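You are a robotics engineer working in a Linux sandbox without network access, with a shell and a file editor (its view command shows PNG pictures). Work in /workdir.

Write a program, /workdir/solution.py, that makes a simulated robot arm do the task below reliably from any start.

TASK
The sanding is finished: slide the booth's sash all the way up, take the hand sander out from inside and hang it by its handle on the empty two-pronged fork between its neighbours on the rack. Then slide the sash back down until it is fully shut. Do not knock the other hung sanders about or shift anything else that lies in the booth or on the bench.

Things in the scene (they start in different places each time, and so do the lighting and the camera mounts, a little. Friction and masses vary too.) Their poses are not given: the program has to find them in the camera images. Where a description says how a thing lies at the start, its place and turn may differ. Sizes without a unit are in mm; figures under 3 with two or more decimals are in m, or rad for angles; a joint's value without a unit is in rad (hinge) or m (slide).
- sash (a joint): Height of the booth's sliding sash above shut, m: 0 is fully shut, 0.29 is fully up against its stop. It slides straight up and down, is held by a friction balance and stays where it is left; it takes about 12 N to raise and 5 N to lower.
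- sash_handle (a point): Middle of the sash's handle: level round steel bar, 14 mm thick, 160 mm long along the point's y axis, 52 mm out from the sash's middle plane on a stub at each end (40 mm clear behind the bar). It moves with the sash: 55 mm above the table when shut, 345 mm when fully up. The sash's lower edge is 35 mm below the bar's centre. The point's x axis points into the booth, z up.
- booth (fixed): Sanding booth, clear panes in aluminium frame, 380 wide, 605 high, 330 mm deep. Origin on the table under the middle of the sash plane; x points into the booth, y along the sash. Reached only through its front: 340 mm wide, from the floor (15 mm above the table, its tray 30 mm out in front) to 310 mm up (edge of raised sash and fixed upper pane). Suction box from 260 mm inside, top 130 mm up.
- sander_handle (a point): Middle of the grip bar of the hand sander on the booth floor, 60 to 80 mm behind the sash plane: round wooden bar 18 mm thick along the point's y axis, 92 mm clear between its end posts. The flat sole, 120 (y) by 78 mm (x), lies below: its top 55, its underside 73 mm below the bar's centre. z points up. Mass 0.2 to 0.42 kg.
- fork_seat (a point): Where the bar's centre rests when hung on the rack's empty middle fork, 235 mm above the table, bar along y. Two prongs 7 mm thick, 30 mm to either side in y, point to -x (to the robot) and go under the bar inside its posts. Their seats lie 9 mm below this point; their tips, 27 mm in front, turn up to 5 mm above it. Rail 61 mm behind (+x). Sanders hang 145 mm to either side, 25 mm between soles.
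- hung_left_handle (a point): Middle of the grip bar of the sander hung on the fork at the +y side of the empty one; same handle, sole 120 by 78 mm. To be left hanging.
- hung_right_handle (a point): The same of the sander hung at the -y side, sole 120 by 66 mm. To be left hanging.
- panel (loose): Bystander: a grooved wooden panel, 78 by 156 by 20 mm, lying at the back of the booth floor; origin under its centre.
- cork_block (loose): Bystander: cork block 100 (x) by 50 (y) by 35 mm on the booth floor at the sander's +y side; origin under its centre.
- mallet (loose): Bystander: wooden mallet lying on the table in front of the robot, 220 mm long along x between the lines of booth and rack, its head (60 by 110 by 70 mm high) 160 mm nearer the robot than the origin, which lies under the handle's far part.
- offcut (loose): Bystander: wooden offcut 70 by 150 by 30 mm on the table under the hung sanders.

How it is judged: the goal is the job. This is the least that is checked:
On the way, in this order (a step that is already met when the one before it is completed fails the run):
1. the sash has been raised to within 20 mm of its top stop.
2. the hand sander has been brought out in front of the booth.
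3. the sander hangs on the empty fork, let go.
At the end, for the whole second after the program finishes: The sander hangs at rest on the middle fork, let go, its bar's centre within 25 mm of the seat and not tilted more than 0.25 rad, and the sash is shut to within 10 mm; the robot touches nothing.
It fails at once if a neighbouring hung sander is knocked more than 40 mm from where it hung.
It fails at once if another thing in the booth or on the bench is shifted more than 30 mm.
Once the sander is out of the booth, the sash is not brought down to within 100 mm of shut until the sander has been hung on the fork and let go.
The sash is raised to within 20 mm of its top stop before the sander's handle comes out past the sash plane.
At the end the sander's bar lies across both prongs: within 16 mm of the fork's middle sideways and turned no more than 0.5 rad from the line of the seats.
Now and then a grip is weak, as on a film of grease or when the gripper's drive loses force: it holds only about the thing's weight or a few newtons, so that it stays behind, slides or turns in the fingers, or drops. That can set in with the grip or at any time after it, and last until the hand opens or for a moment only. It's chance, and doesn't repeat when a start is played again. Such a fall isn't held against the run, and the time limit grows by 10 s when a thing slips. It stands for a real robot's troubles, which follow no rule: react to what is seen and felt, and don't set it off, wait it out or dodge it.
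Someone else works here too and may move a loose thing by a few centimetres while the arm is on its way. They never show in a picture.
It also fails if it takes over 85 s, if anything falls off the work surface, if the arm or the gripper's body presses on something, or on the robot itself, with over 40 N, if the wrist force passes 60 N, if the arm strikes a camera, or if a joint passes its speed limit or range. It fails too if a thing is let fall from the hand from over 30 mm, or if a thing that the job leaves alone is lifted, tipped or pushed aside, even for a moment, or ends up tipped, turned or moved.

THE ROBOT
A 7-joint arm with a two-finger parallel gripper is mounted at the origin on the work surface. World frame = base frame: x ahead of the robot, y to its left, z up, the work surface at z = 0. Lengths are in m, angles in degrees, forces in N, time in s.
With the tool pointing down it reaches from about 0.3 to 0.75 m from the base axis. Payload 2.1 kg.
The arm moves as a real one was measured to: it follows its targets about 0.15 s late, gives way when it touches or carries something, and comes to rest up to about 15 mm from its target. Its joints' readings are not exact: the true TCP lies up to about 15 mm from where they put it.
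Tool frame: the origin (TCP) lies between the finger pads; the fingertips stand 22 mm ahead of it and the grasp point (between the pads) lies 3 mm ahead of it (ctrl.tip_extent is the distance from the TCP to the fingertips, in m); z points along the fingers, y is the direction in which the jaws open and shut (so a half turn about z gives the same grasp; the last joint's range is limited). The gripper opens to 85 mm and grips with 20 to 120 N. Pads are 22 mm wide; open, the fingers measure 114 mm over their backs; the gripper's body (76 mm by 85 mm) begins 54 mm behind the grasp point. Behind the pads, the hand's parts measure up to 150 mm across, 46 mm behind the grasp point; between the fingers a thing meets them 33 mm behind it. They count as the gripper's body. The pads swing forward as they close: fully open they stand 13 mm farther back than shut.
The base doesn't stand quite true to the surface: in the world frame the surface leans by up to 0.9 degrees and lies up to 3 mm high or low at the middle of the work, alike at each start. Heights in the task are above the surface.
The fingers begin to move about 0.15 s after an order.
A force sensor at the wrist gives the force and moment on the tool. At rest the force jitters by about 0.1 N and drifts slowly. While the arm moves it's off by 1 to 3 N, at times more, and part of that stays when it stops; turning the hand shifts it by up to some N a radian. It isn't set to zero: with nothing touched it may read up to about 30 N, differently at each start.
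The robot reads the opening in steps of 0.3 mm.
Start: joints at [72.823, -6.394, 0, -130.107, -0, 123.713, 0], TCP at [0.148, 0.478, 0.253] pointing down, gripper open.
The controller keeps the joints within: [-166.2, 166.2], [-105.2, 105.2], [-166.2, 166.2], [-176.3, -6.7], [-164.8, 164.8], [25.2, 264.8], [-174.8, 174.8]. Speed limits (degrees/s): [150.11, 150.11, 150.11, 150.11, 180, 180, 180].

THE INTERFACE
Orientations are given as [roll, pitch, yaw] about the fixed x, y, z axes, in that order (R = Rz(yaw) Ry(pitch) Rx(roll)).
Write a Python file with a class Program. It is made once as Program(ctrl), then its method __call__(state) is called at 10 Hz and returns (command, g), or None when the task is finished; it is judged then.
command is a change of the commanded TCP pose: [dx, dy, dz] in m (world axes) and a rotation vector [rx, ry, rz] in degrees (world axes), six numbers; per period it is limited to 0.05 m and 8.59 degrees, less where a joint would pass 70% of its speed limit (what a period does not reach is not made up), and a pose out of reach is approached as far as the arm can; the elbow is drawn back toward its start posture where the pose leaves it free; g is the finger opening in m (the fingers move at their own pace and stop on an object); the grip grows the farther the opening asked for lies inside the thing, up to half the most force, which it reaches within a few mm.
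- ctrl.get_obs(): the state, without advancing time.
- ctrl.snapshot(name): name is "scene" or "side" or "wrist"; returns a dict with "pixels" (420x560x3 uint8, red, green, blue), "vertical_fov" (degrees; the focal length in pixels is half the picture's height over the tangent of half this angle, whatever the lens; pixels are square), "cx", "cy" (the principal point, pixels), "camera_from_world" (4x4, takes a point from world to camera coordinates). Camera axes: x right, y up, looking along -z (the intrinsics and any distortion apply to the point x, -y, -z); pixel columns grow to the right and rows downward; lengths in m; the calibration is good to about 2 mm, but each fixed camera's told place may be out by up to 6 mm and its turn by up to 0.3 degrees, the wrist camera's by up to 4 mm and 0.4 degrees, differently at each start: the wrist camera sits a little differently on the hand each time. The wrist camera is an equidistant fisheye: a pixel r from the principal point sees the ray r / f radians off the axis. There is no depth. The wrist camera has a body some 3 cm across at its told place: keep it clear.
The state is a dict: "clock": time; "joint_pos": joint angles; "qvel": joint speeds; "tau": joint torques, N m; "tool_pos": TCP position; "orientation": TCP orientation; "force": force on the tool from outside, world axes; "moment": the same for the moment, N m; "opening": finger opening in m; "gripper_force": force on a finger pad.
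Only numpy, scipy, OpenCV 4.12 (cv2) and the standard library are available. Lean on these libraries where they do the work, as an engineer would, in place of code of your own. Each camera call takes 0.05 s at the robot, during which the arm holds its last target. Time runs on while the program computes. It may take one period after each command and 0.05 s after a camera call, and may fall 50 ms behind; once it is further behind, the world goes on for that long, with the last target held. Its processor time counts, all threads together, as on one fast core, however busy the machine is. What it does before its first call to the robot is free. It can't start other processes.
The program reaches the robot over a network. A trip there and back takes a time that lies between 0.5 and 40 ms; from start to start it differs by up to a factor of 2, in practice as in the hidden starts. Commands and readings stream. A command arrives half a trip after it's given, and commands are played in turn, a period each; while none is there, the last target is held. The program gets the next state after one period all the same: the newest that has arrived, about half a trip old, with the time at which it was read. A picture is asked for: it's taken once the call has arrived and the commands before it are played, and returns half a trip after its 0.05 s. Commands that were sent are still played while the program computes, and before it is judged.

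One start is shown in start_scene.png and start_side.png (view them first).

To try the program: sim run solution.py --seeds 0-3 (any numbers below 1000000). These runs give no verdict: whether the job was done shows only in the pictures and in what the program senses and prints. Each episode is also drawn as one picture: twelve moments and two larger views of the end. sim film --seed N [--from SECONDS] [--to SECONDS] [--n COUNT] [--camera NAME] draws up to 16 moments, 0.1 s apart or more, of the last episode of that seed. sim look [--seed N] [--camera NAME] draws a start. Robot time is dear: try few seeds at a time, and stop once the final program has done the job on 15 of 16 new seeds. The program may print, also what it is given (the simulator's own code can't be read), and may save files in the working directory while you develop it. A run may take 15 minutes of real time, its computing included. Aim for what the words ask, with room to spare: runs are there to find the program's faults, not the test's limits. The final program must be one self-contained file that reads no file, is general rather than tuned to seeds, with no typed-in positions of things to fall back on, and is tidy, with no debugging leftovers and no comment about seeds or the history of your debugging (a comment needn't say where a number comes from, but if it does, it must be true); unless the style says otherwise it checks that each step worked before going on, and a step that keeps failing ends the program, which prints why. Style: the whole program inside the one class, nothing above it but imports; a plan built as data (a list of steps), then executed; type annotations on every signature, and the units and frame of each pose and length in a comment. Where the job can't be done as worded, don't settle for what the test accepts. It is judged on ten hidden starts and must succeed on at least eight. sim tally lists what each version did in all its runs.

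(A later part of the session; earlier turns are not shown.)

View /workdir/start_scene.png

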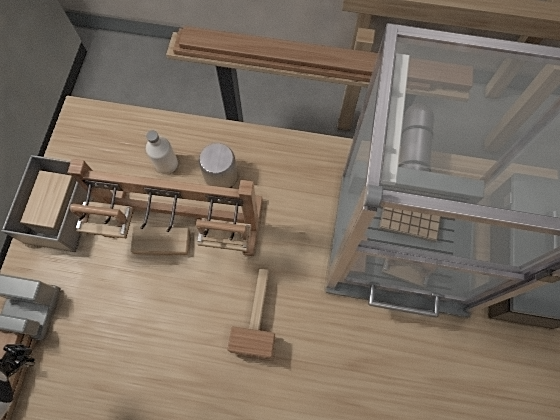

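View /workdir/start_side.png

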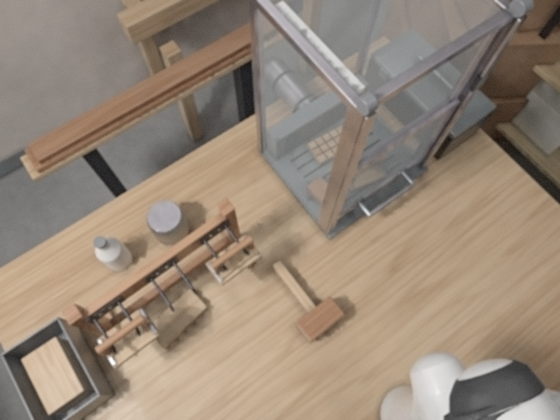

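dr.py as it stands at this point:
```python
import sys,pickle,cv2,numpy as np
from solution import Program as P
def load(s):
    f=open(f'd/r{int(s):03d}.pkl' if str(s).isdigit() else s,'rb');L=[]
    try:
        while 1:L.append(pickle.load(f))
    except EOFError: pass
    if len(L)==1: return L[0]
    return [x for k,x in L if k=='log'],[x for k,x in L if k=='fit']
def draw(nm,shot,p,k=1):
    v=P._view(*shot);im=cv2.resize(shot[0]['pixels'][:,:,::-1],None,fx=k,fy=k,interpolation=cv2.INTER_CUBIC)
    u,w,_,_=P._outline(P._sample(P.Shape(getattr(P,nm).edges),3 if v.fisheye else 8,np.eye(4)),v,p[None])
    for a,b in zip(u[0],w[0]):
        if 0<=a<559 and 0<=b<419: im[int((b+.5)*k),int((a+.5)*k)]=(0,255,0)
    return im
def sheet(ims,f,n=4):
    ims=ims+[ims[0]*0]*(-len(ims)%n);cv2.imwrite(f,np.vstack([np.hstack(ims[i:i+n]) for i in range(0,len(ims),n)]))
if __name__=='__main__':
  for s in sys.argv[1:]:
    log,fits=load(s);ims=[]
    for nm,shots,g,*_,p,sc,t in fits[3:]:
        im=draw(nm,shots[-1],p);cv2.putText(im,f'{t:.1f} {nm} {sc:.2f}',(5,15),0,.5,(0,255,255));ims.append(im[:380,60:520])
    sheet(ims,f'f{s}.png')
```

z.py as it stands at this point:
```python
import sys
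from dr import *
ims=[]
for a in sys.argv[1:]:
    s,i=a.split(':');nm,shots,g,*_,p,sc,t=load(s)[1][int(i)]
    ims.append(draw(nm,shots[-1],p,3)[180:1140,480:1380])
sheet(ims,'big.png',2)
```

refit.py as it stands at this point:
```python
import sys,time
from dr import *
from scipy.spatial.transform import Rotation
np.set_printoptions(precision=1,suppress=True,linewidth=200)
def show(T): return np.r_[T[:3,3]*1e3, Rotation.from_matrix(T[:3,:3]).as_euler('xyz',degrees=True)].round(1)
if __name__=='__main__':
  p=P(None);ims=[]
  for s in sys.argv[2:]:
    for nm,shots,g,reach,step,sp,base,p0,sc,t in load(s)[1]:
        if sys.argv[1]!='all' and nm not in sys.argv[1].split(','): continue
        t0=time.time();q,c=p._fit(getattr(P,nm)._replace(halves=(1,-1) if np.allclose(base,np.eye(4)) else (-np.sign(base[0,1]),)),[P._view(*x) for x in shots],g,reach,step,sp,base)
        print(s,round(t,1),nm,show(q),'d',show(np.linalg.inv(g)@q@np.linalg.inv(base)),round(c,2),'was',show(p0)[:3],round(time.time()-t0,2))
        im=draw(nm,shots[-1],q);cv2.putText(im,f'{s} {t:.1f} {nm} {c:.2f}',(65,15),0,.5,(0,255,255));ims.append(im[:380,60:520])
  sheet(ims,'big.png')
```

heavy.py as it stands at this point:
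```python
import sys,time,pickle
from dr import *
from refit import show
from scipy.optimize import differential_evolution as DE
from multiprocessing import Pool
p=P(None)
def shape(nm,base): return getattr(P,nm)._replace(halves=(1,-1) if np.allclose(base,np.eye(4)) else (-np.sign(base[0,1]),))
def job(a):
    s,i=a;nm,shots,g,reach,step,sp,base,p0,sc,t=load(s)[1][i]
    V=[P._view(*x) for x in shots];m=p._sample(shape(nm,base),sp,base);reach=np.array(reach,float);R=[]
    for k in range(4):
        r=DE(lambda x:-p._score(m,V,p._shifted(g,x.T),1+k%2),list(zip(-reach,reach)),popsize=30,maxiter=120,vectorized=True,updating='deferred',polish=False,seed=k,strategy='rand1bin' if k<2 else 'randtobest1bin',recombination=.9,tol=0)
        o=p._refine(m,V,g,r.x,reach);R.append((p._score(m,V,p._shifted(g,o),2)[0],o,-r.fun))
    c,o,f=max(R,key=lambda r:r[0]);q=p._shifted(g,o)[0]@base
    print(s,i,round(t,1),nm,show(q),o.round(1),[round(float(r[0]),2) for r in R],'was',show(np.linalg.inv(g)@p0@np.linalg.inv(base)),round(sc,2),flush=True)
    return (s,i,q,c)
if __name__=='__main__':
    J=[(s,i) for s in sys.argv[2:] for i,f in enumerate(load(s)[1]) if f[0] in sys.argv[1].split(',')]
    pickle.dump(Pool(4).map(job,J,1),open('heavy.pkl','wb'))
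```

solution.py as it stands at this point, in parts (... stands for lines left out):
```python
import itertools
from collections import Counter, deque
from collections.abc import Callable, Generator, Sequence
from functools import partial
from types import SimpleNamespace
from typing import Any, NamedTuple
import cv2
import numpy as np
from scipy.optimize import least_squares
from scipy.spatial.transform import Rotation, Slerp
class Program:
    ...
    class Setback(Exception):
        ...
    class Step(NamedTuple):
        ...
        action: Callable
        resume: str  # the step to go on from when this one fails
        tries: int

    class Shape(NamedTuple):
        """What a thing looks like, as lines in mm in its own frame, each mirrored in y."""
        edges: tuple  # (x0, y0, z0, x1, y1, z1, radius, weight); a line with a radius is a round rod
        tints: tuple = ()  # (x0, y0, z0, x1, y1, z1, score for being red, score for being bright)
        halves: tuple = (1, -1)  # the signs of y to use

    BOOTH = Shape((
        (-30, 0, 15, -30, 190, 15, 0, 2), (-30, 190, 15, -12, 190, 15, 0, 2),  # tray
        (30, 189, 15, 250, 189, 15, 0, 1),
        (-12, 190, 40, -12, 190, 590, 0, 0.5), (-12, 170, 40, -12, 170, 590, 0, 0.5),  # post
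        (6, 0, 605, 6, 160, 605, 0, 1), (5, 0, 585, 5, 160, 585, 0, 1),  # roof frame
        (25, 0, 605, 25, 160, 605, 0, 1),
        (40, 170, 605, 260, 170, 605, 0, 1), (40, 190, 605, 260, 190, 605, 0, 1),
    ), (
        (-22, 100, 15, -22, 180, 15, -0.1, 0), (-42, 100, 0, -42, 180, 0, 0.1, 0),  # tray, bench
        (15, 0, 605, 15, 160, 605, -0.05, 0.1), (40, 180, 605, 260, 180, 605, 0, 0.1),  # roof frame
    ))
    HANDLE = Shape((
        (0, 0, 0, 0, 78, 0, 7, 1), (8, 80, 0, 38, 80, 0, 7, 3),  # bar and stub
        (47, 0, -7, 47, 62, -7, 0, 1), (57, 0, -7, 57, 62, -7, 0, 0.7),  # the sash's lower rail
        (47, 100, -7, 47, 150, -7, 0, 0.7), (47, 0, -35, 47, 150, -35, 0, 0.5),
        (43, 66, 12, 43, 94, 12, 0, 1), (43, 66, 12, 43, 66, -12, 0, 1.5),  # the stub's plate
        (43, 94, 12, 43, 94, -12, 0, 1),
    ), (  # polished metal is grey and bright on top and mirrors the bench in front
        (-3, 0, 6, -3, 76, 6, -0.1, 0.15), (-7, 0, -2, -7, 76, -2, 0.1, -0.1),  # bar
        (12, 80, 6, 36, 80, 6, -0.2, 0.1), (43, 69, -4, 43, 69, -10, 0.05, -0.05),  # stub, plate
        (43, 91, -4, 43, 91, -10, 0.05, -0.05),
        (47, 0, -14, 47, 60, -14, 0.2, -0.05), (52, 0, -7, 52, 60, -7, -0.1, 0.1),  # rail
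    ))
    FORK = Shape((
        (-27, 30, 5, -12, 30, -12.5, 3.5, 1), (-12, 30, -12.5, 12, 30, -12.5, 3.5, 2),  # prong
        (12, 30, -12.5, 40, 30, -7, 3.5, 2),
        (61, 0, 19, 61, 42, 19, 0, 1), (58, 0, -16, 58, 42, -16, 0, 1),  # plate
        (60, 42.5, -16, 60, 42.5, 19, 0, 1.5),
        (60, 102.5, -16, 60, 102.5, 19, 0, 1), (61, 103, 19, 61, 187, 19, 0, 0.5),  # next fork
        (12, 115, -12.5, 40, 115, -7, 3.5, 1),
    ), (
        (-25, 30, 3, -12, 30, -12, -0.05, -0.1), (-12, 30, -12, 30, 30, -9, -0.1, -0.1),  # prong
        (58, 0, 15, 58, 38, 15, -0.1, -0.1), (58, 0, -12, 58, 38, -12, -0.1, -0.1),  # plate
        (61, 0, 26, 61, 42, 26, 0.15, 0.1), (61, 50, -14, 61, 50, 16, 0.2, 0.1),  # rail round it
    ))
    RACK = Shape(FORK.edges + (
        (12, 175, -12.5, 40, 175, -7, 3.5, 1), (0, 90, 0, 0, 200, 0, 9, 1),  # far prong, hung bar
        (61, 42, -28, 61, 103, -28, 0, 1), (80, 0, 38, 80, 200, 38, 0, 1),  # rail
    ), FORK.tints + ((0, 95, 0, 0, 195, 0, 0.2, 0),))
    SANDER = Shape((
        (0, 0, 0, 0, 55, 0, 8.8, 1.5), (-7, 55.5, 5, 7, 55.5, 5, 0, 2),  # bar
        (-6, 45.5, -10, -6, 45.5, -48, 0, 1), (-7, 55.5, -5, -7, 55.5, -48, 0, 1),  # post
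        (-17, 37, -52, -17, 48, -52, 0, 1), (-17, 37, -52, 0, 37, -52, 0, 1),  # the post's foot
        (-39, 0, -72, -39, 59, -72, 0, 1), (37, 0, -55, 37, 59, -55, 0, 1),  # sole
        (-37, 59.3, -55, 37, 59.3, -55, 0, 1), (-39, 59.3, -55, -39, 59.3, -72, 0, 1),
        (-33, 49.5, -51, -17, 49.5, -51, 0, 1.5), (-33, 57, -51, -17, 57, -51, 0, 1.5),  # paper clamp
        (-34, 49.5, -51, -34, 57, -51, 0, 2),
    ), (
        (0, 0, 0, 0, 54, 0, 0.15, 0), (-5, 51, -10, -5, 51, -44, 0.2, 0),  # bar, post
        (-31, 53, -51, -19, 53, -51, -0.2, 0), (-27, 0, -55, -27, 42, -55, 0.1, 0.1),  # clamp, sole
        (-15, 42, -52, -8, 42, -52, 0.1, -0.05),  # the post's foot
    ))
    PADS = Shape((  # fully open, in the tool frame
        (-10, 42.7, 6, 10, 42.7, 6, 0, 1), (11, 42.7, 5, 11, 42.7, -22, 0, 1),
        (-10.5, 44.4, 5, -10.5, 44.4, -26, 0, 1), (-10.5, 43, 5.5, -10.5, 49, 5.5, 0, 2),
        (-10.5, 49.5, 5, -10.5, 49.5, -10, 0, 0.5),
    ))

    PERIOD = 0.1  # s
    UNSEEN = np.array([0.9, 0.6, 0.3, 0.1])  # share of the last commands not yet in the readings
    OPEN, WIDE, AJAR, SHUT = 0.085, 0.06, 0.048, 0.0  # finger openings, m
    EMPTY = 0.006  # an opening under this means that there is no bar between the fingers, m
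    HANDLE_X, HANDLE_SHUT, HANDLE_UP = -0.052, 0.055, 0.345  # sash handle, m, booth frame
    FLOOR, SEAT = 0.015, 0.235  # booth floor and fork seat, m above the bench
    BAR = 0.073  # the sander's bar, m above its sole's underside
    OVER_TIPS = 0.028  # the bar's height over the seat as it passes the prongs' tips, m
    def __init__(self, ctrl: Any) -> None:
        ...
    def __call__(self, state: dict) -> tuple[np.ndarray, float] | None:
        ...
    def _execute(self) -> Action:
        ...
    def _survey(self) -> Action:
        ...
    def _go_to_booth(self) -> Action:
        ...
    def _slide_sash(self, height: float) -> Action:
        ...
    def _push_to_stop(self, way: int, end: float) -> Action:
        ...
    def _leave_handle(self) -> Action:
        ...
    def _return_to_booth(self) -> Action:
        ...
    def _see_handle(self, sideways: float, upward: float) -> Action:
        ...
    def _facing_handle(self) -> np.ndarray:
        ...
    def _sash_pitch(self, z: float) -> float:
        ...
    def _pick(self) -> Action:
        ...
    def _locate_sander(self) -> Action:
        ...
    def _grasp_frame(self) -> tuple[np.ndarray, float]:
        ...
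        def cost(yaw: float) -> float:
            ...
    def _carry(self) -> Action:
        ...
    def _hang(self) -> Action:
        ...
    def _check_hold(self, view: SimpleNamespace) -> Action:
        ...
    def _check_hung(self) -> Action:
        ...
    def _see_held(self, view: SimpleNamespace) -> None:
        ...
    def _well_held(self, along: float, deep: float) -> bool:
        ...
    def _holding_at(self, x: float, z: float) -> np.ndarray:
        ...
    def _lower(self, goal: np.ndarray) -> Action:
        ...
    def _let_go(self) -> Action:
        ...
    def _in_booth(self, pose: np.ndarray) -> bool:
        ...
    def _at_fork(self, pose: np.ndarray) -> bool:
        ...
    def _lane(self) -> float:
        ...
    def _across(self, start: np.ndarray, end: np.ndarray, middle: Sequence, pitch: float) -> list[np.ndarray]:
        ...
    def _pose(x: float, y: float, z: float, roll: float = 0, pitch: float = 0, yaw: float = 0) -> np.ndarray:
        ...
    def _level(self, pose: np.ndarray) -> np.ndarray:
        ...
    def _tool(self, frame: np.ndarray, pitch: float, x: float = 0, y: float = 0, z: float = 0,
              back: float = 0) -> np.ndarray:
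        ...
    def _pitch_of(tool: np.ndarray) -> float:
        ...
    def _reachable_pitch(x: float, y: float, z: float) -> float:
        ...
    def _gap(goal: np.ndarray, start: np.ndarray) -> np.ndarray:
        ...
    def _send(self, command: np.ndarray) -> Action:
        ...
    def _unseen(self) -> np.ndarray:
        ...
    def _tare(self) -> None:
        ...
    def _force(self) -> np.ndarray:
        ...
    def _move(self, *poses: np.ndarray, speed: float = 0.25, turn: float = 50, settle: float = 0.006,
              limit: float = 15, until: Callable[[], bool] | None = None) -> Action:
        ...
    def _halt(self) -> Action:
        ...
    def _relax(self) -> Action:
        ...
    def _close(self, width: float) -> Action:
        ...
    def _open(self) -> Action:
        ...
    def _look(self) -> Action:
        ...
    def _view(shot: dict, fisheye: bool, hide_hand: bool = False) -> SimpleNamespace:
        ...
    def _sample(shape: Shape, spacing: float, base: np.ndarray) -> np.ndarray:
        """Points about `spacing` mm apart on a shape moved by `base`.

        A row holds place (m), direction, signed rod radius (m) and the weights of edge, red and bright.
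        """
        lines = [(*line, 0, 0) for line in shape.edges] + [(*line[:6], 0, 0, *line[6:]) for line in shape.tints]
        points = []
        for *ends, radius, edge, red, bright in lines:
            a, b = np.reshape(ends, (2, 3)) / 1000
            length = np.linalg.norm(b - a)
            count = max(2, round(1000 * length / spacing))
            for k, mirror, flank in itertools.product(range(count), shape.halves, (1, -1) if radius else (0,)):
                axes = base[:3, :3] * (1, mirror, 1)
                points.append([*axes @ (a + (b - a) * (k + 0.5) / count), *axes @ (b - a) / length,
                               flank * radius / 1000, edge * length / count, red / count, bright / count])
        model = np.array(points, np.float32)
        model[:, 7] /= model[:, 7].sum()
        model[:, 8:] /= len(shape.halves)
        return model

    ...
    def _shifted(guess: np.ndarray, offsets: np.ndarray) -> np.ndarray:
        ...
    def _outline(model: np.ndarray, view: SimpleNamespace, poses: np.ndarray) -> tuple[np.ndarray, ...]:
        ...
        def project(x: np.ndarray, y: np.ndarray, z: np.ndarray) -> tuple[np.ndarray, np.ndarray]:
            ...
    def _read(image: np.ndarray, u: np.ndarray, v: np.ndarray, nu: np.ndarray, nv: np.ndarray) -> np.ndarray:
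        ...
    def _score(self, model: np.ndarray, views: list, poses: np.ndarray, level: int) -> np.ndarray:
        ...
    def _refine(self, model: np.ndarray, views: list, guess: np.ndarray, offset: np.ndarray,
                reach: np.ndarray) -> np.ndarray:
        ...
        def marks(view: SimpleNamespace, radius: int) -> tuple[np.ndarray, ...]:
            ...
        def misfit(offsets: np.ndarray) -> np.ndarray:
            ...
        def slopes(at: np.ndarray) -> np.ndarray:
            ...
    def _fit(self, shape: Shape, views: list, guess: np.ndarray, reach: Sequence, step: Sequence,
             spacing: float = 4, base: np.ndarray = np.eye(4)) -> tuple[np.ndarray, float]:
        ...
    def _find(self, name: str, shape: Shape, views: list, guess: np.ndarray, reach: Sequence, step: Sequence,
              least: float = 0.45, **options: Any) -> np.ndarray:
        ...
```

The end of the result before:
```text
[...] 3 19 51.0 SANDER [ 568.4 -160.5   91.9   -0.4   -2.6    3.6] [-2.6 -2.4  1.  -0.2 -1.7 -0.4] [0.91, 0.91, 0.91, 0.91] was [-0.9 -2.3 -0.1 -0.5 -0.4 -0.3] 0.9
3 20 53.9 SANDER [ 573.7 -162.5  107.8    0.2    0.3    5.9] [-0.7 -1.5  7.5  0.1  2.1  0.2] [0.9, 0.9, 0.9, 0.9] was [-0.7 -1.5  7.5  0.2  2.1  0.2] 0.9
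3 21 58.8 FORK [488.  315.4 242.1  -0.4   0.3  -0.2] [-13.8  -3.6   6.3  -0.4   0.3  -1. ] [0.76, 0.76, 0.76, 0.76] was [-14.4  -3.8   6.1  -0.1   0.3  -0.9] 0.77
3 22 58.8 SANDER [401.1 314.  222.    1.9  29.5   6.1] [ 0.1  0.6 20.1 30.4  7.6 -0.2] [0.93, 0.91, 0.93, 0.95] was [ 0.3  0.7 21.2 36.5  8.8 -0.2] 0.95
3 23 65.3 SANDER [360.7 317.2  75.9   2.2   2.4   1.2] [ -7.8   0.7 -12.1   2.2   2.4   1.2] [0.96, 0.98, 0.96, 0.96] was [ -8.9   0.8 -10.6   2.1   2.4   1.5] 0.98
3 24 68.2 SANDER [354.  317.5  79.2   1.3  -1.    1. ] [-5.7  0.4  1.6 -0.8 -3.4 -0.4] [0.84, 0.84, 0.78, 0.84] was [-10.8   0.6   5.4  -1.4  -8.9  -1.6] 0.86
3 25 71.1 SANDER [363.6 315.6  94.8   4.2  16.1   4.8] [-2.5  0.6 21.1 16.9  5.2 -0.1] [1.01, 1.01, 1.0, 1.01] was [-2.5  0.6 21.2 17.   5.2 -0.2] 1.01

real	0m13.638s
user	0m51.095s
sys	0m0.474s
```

```bash
cd /workdir && export OMP_NUM_THREADS=1; cat > z.py <<'E'
import sys
from dr import *
def draw2(shape,shot,p,k=3,col=(0,255,0),im=None):
    v=P._view(*shot)
    if im is None: im=cv2.resize(shot[0]['pixels'][:,:,::-1],None,fx=k,fy=k,interpolation=cv2.INTER_CUBIC)
    u,w,_,_=P._outline(P._sample(P.Shape(shape.edges),2.5,np.eye(4)),v,p[None])
    for a,b in zip(u[0],w[0]):
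        if 0<=a<559 and 0<=b<419: cv2.circle(im,(int((a+.5)*k),int((b+.5)*k)),1,col,-1)
    return im
if __name__=='__main__':
  ims=[]
  for a in sys.argv[1:]:
    s,i,*j=a.split(':');F=load(s)[1];nm,shots,g,*_,p,sc,t=F[int(i)]
    if j: p=F[int(j[0])][-3]
    ims.append(draw2(getattr(P,nm),shots[-1],p)[180:1140,480:1380])
  sheet(ims,'big.png',2)
E
python3 z.py 3:13:12 3:13 0:7 1:7
```

View /workdir/big.png

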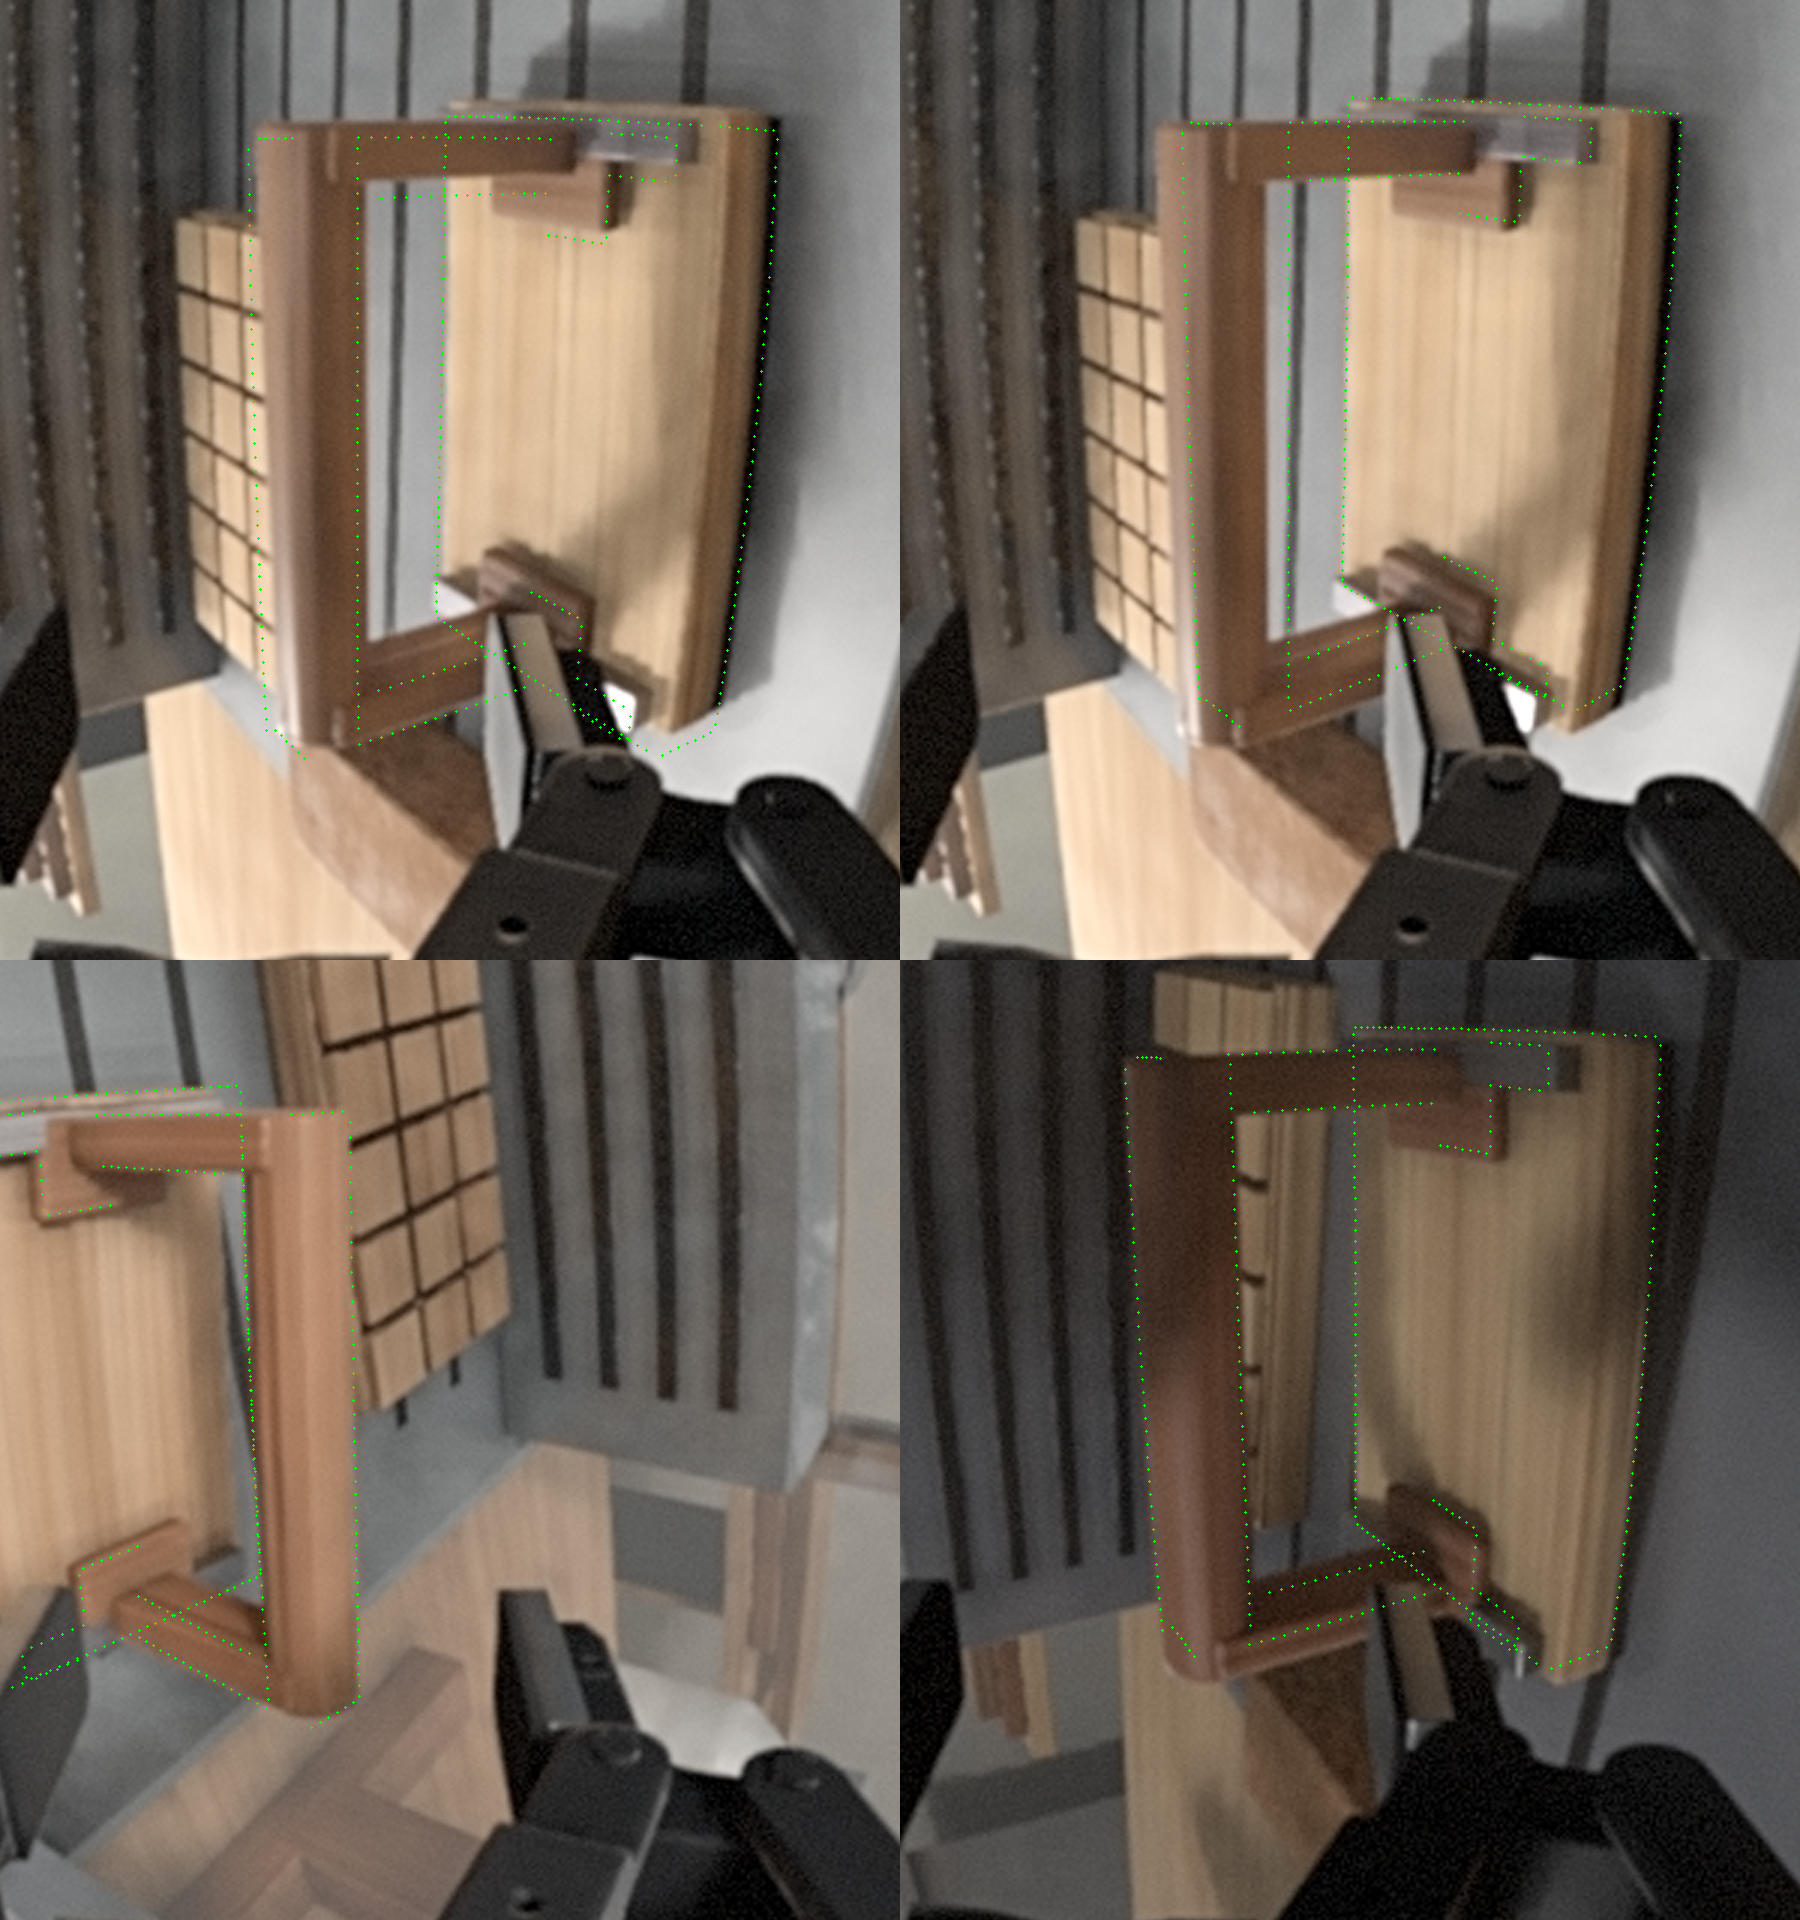

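```bash
cd /workdir && export OMP_NUM_THREADS=1; cat > z2.py <<'E'
from z import *
ims=[]
for a in sys.argv[1:]:
    s,i=a.split(':');nm,shots,g,*_,p,sc,t=load(s)[1][int(i)]
    im=draw2(getattr(P,nm),shots[-1],p);im=np.clip(im*(150/im.mean()),0,255).astype(np.uint8)
    x=60 if s in '0' else 540
    ims.append(im[200:1000,x:x+900])
sheet(ims,'big.png',2)
E
python3 z2.py 0:8 0:10 1:8 1:10 3:20 3:22
```

View /workdir/big.png

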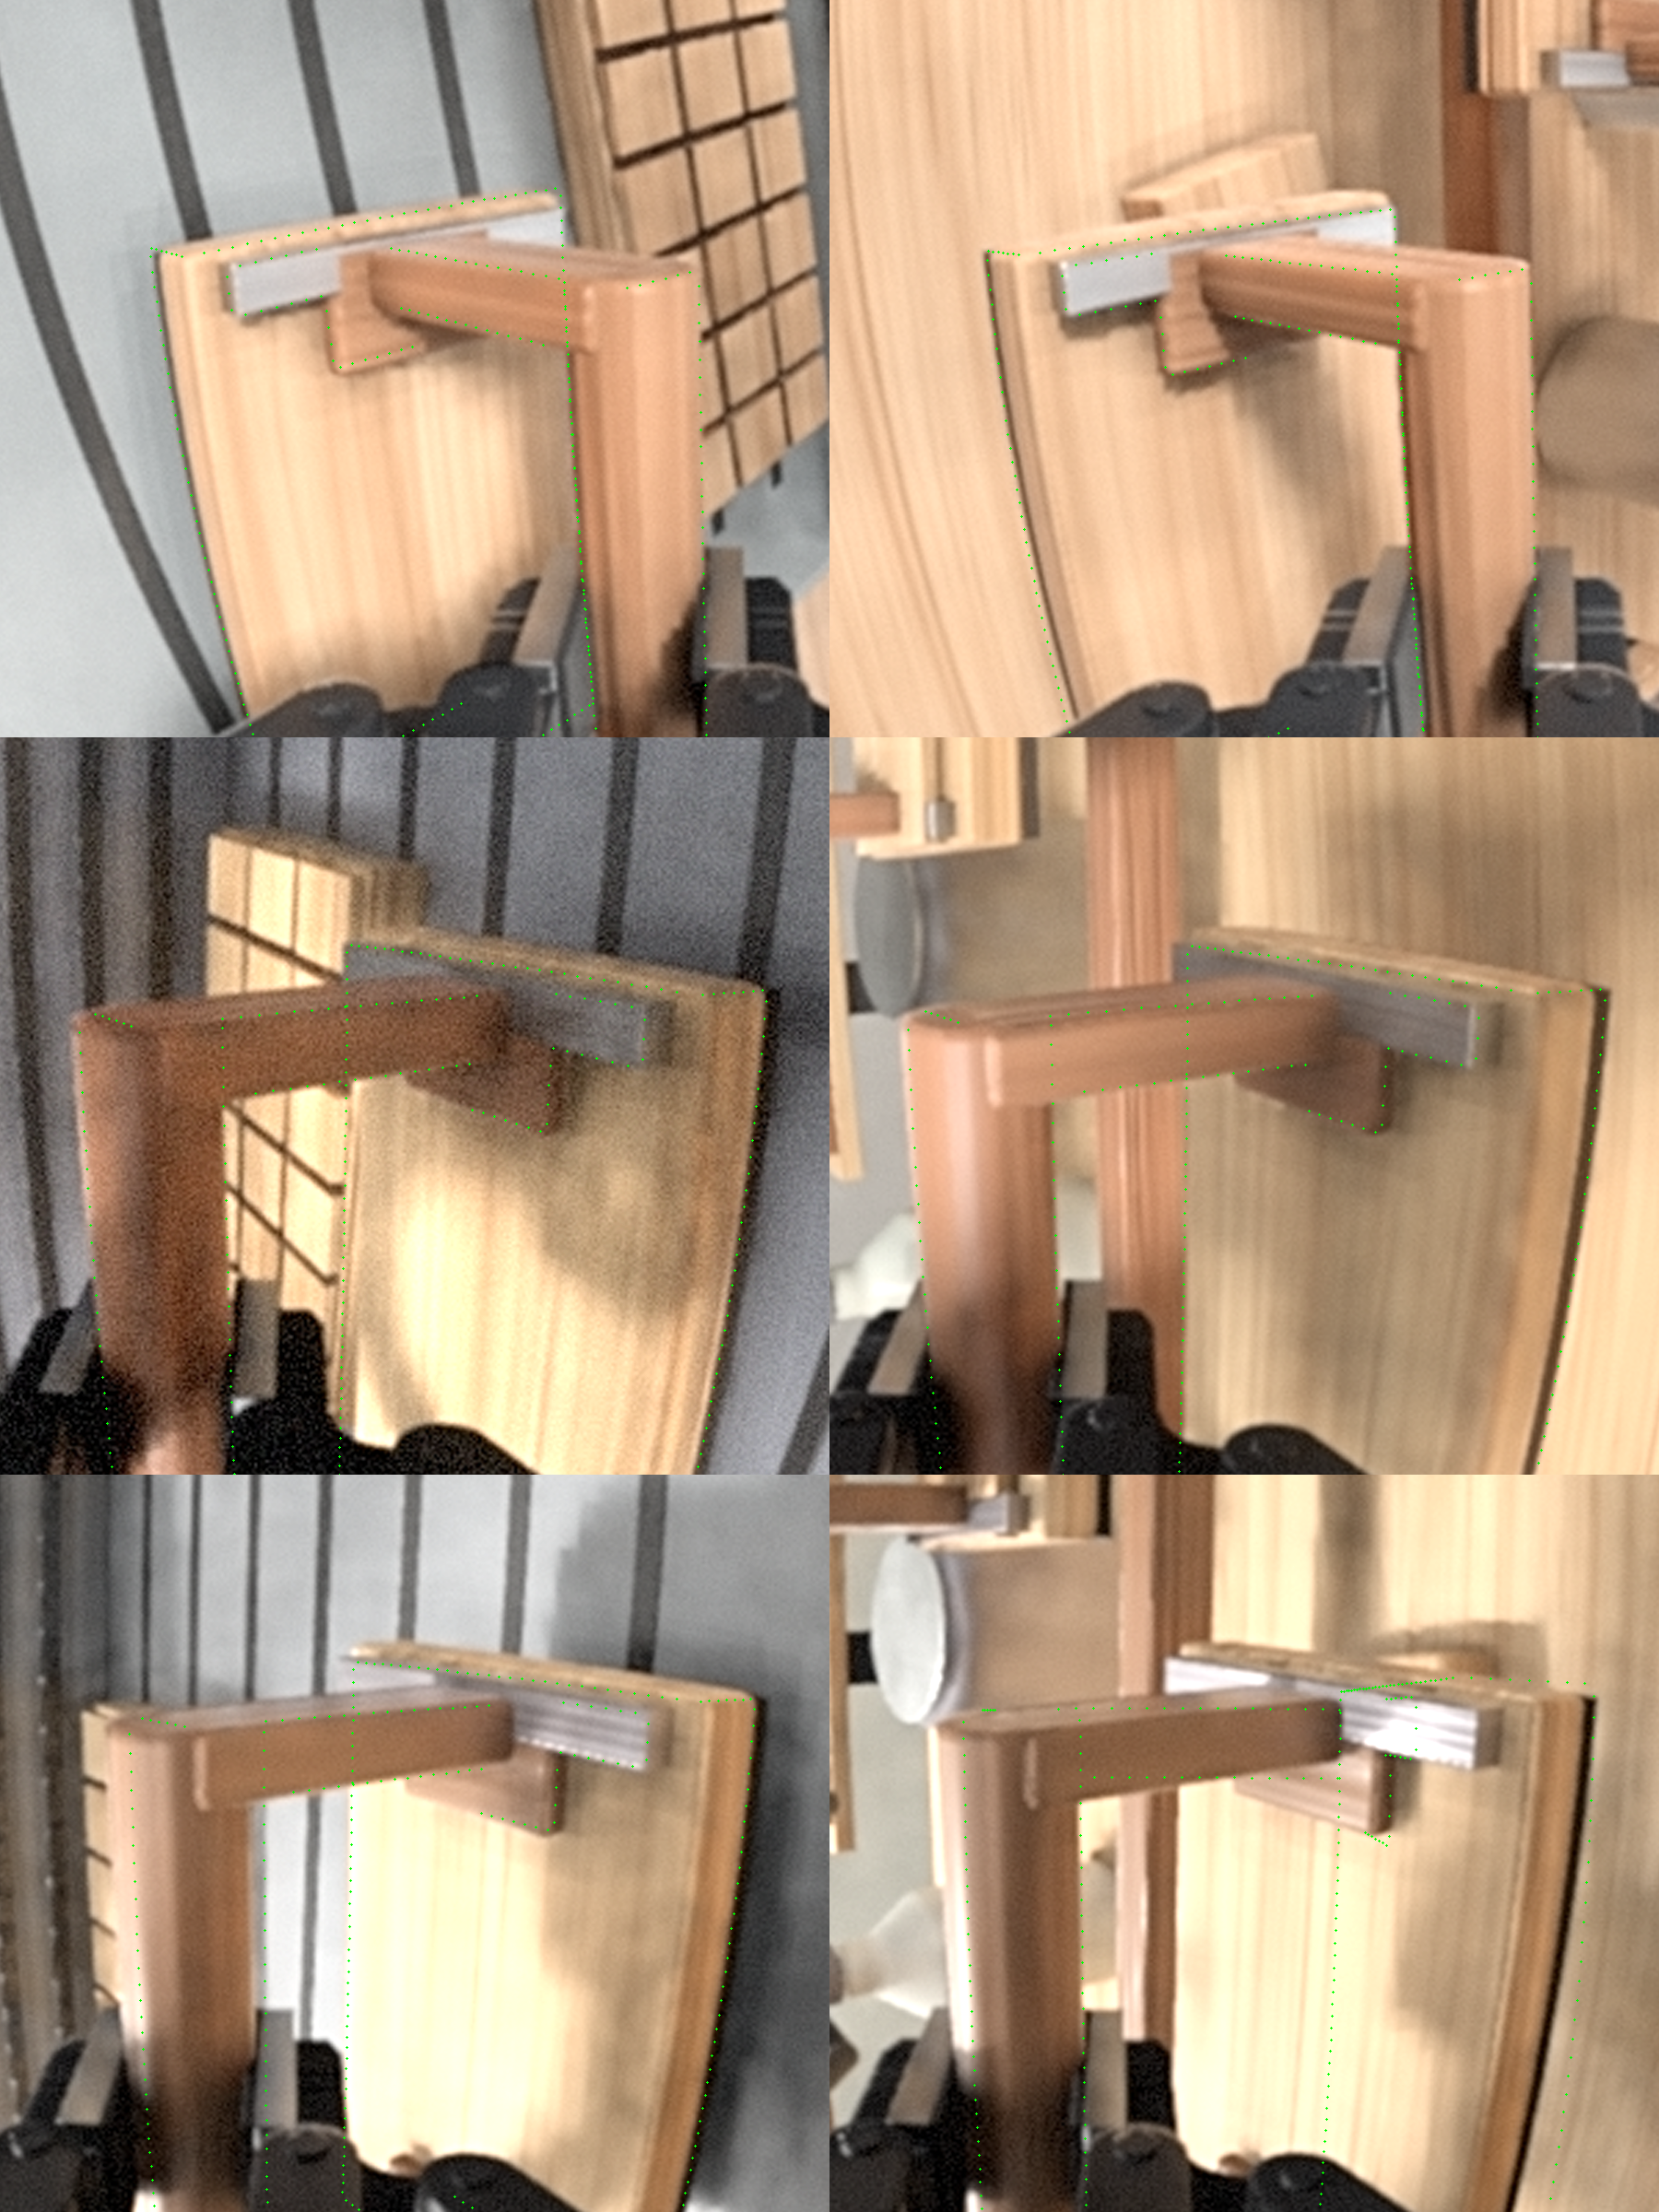

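```bash
cd /workdir && export OMP_NUM_THREADS=1; python3 - <<'E'
s=open('solution.py').read()
s=s.replace('''tints: tuple = ()  # (x0, y0, z0, x1, y1, z1, score for being red, score for being bright)''','''tints: tuple = ()  # (x0, y0, z0, x1, y1, z1, radius, score for being red, score for being bright)''')
s=s.replace("[(*line[:6], 0, 0, *line[6:]) for line in shape.tints]","[(*line[:7], 0, *line[7:]) for line in shape.tints]")
import re
a=s.index('    BOOTH = Shape((');b=s.index('    PADS = Shape((')
blk=s[a:b];out=[];tint=False
for l in blk.split('\n'):
    if l.startswith('    ), ('): tint=True
    elif re.match(r'    [A-Z]+ = ',l): tint=False
    if tint or 'FORK.tints' in l:
        l=re.sub(r'\(((?:-?[\d.]+, ){6})(-?[\d.]+, -?[\d.]+)\)',r'(\g<1>0, \2)',l)
    out.append(l)
s=s[:a]+'\n'.join(out)+s[b:]
open('solution.py','w').write(s)
E
sed -n 43,95p solution.py
cat > ba.py <<'E'
import sys,pickle
from z import *
from refit import show
from heavy import DE,least_squares if False else DE
E
cat > ba.py <<'E'
import sys,pickle
from z import *
from refit import show
from scipy.optimize import differential_evolution as DE
p=P(None)
S=P.Shape((
 (0,0,0,0,55,0,9,1.5),(-7,56,5,7,56,5,0,1),
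 (-7,46,-10,-7,46,-48,0,1),(-7,56,-5,-7,56,-48,0,.7),
 (-17,37,-52,-17,48,-52,0,1),(-17,37,-52,0,37,-52,0,1),
 (-39,0,-70,-39,59,-70,0,1),(39,0,-55,39,45,-55,0,1),
 (-37,60,-55,37,60,-55,0,.7),(-39,60,-55,-39,60,-70,0,1),
 (-34,49.5,-51,-17,49.5,-51,0,1.5),(-34,57.5,-51,-17,57.5,-51,0,1.5),
),(
 (0,0,0,0,54,0,7.3,.1,0),(0,0,0,0,44,0,10.7,-.1,0),
 (-7,51,-10,-7,51,-44,0,.2,0),(-7,43,-14,-7,43,-40,0,-.05,0),
 (-31,53,-51,-19,53,-51,0,-.2,0),(-27,0,-55,-27,42,-55,0,.1,.05),
 (-39,0,-67.5,-39,58,-67.5,0,.05,.1),(-39,0,-71.7,-39,58,-71.7,0,-.05,-.15),
 (-15,42,-52,-8,42,-52,0,.1,-.05),
))
def items():
  for s in '013':
    for i,f in enumerate(load(s)[1]):
        if f[0]=='SANDER': yield s,i,f
def prod(f,S,reach=None):
    nm,shots,g,r,step,sp,base,p0,sc,t=f
    held=not np.allclose(base,np.eye(4))
    return p._fit(S._replace(halves=(-np.sign(base[0,1]),) if held else (1,-1)),[P._view(*x) for x in shots],g,r,step,sp,base)
if __name__=='__main__':
  ims=[]
  for s,i,f in items():
    q,c=prod(f,S);print(s,i,show(q),show(np.linalg.inv(f[2])@q@np.linalg.inv(f[6])),round(c,2))
    im=draw2(S,f[1][-1],q,2)[130:730,:] ; x=60 if s=='0' else 320;im=im[:,x:x+600].copy();cv2.putText(im,f'{s}:{i} {c:.2f}',(5,25),0,.8,(0,255,255));ims.append(im)
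  sheet(ims[:12],'big.png',4);sheet(ims[12:],'big1.png',4)
E
python3 ba.py
```

```text
    BOOTH = Shape((
        (-30, 0, 15, -30, 190, 15, 0, 2), (-30, 190, 15, -12, 190, 15, 0, 2),  # tray
        (30, 189, 15, 250, 189, 15, 0, 1),
        (-12, 190, 40, -12, 190, 590, 0, 0.5), (-12, 170, 40, -12, 170, 590, 0, 0.5),  # post
        (6, 0, 605, 6, 160, 605, 0, 1), (5, 0, 585, 5, 160, 585, 0, 1),  # roof frame
        (25, 0, 605, 25, 160, 605, 0, 1),
        (40, 170, 605, 260, 170, 605, 0, 1), (40, 190, 605, 260, 190, 605, 0, 1),
    ), (
        (-22, 100, 15, -22, 180, 15, 0, -0.1, 0), (-42, 100, 0, -42, 180, 0, 0, 0.1, 0),  # tray, bench
        (15, 0, 605, 15, 160, 605, 0, -0.05, 0.1), (40, 180, 605, 260, 180, 605, 0, 0, 0.1),  # roof frame
    ))
    HANDLE = Shape((
        (0, 0, 0, 0, 78, 0, 7, 1), (8, 80, 0, 38, 80, 0, 7, 3),  # bar and stub
        (47, 0, -7, 47, 62, -7, 0, 1), (57, 0, -7, 57, 62, -7, 0, 0.7),  # the sash's lower rail
        (47, 100, -7, 47, 150, -7, 0, 0.7), (47, 0, -35, 47, 150, -35, 0, 0.5),
        (43, 66, 12, 43, 94, 12, 0, 1), (43, 66, 12, 43, 66, -12, 0, 1.5),  # the stub's plate
        (43, 94, 12, 43, 94, -12, 0, 1),
    ), (  # polished metal is grey and bright on top and mirrors the bench in front
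        (-3, 0, 6, -3, 76, 6, 0, -0.1, 0.15), (-7, 0, -2, -7, 76, -2, 0, 0.1, -0.1),  # bar
        (12, 80, 6, 36, 80, 6, 0, -0.2, 0.1), (43, 69, -4, 43, 69, -10, 0, 0.05, -0.05),  # stub, plate
        (43, 91, -4, 43, 91, -10, 0, 0.05, -0.05),
        (47, 0, -14, 47, 60, -14, 0, 0.2, -0.05), (52, 0, -7, 52, 60, -7, 0, -0.1, 0.1),  # rail
    ))
    FORK = Shape((
        (-27, 30, 5, -12, 30, -12.5, 3.5, 1), (-12, 30, -12.5, 12, 30, -12.5, 3.5, 2),  # prong
        (12, 30, -12.5, 40, 30, -7, 3.5, 2),
        (61, 0, 19, 61, 42, 19, 0, 1), (58, 0, -16, 58, 42, -16, 0, 1),  # plate
        (60, 42.5, -16, 60, 42.5, 19, 0, 1.5),
        (60, 102.5, -16, 60, 102.5, 19, 0, 1), (61, 103, 19, 61, 187, 19, 0, 0.5),  # next fork
        (12, 115, -12.5, 40, 115, -7, 3.5, 1),
    ), (
        (-25, 30, 3, -12, 30, -12, 0, -0.05, -0.1), (-12, 30, -12, 30, 30, -9, 0, -0.1, -0.1),  # prong
        (58, 0, 15, 58, 38, 15, 0, -0.1, -0.1), (58, 0, -12, 58, 38, -12, 0, -0.1, -0.1),  # plate
        (61, 0, 26, 61, 42, 26, 0, 0.15, 0.1), (61, 50, -14, 61, 50, 16, 0, 0.2, 0.1),  # rail round it
    ))
    RACK = Shape(FORK.edges + (
        (12, 175, -12.5, 40, 175, -7, 3.5, 1), (0, 90, 0, 0, 200, 0, 9, 1),  # far prong, hung bar
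        (61, 42, -28, 61, 103, -28, 0, 1), (80, 0, 38, 80, 200, 38, 0, 1),  # rail
    ), FORK.tints + ((0, 95, 0, 0, 195, 0, 0, 0.2, 0),))
    SANDER = Shape((
        (0, 0, 0, 0, 55, 0, 8.8, 1.5), (-7, 55.5, 5, 7, 55.5, 5, 0, 2),  # bar
        (-6, 45.5, -10, -6, 45.5, -48, 0, 1), (-7, 55.5, -5, -7, 55.5, -48, 0, 1),  # post
        (-17, 37, -52, -17, 48, -52, 0, 1), (-17, 37, -52, 0, 37, -52, 0, 1),  # the post's foot
        (-39, 0, -72, -39, 59, -72, 0, 1), (37, 0, -55, 37, 59, -55, 0, 1),  # sole
        (-37, 59.3, -55, 37, 59.3, -55, 0, 1), (-39, 59.3, -55, -39, 59.3, -72, 0, 1),
        (-33, 49.5, -51, -17, 49.5, -51, 0, 1.5), (-33, 57, -51, -17, 57, -51, 0, 1.5),  # paper clamp
        (-34, 49.5, -51, -34, 57, -51, 0, 2),
    ), (
        (0, 0, 0, 0, 54, 0, 0, 0.15, 0), (-5, 51, -10, -5, 51, -44, 0, 0.2, 0),  # bar, post
        (-31, 53, -51, -19, 53, -51, 0, -0.2, 0), (-27, 0, -55, -27, 42, -55, 0, 0.1, 0.1),  # clamp, sole
        (-15, 42, -52, -8, 42, -52, 0, 0.1, -0.05),  # the post's foot
    ))
    PADS = Shape((  # fully open, in the tool frame
0 6 [655.8 159.   85.8  -2.2   1.4 -16.5] [ 13.1 -59.2   0.   -2.2   1.4 -13.8] 1.18
0 7 [651.2 159.3  90.5  -0.5  -2.9 -14.1] [-0.7 -1.4  1.7  1.4 -2.8  1.3] 1.22
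0 8 [657.6 160.4 107.9   1.4  -0.5 -12.5] [ 1.1  0.4  9.5  0.2 -1.4  0.1] 1.14
0 10 [ 487.7 -228.2  224.3   -1.9    0.5   -2.3] [ 1.2  0.4  8.8 -1.2  3.1  0. ] 1.07
0 11 [ 541.6 -238.8  250.9    3.3    1.5    5.1] [ 1.3  0.5 12.2 -1.5 -2.4  0.1] 1.12
0 12 [ 594.2 -238.8  233.5   -0.9   -2.1   -1.2] [-5.7 -2.6  3.8 -0.9 -2.1 -2. ] 1.08
1 6 [ 656.1 -152.7   90.     0.5    0.7   12.7] [ 19.2 -17.4   4.4   0.5   0.7   7. ] 1.13
1 7 [ 646.3 -155.1   90.4   -0.4   -5.4   13.2] [-4.8 -0.5 -2.5 -1.  -4.6  0.3] 0.93
1 8 [ 653.7 -156.8  110.7    1.4   -0.7   13.4] [ 0.1  0.5 -3.3 -0.3  3.4 -0.3] 0.98
1 10 [373.6 317.1 221.    0.2   4.6  -2.7] [ 0.2  0.6 -1.2  3.4  2.6 -0.1] 1.08
1 11 [419.6 325.3 264.9  -0.5  -2.4  -3.9] [-0.3  0.2 -6.4 -2.8  1.8 -0.1] 0.94
1 12 [494.4 321.7 238.6   0.3   1.2  -1.4] [ 7.4  2.1 -0.3  0.3  1.2  1.6] 1.08
3 6 [ 606.2 -168.4   89.3   -0.4   -0.5    4.2] [ 11.  -13.2   2.   -0.4  -0.5   2.5] 1.17
3 7 [ 609.  -171.6   81.9    0.    -3.7    3.7] [ 0.2 -3.  -6.5  0.3 -2.5 -0.3] 0.91
3 8 [ 605.4 -170.1  101.3   -0.2    0.7    5.6] [ 2.6 -2.  -7.7  0.6 -0.9  0.5] 0.93
3 9 [ 601.4 -165.5   87.5   -0.7    7.8    3.6] [  6.3 -10.1   0.2  -0.7   7.8   1.9] 1.22
3 10 [ 596.6 -168.5   88.5   -0.7   -0.2    4.3] [-0.7 -2.4 -1.7 -0.2  0.   0.2] 0.95
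3 11 [ 594.6 -169.3  108.1   -0.5    2.1    7.7] [ 0.9  0.2 -5.2  2.1 -0.1  0. ] 1.0
3 12 [ 585.8 -164.7   92.2   -0.5    1.1    3.9] [-9.4 -8.8  4.9 -0.5  1.1  2.3] 1.2
3 13 [ 592.5 -166.5   86.8   -1.3    1.3    3.1] [ 5.1 -2.  -4.7 -1.5  1.2 -1.7] 0.97
3 14 [ 588.2 -169.7  102.3   -1.4   -1.     3.3] [-0.7 -2.3  1.7 -1.2 -1.1  0.3] 1.09
3 15 [ 580.8 -161.4   89.4   -0.7    1.3    2.5] [-14.2  -5.5   2.1  -0.7   1.3   0.9] 1.25
3 16 [ 582.9 -163.6   87.6   -0.6    1.3    3.7] [ 3.3 -2.1 -2.9 -0.3  1.2  0. ] 0.98
3 17 [ 595.  -163.2   96.5    4.9   35.2   14.2] [ 1.5  0.6 12.7 35.3  9.1 -0.1] 1.04
3 18 [ 572.5 -157.9   89.9    0.7   -0.3    6.1] [-22.4  -1.7   2.6   0.7  -0.3   4.4] 1.21
3 19 [ 569.6 -159.8   91.2   -0.4    0.2    3.9] [-1.5 -1.9  0.3 -0.3  1.1 -0.1] 0.98
3 20 [ 579.9 -160.9  103.7    0.8    9.5    7.4] [ 0.5 -1.2 15.   9.4  3.5 -0.1] 1.09
3 22 [390.1 313.8 229.2  -3.4   1.1  -2.5] [-0.6  0.4  6.9  2.1 -1.5 -0.1] 1.02
3 23 [361.7 317.8  74.9   0.9   4.    0.1] [ -6.8   1.3 -13.1   0.9   4.    0.1] 1.04
3 24 [371.7 318.6  63.4   1.3   0.7   0.6] [ 12.7   0.5 -13.4  -0.7  -1.7  -0.8] 0.84
3 25 [371.5 317.5  87.8   8.2  17.6  10.5] [-0.7  0.5 31.7 19.  11.  -0.1] 1.08
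```

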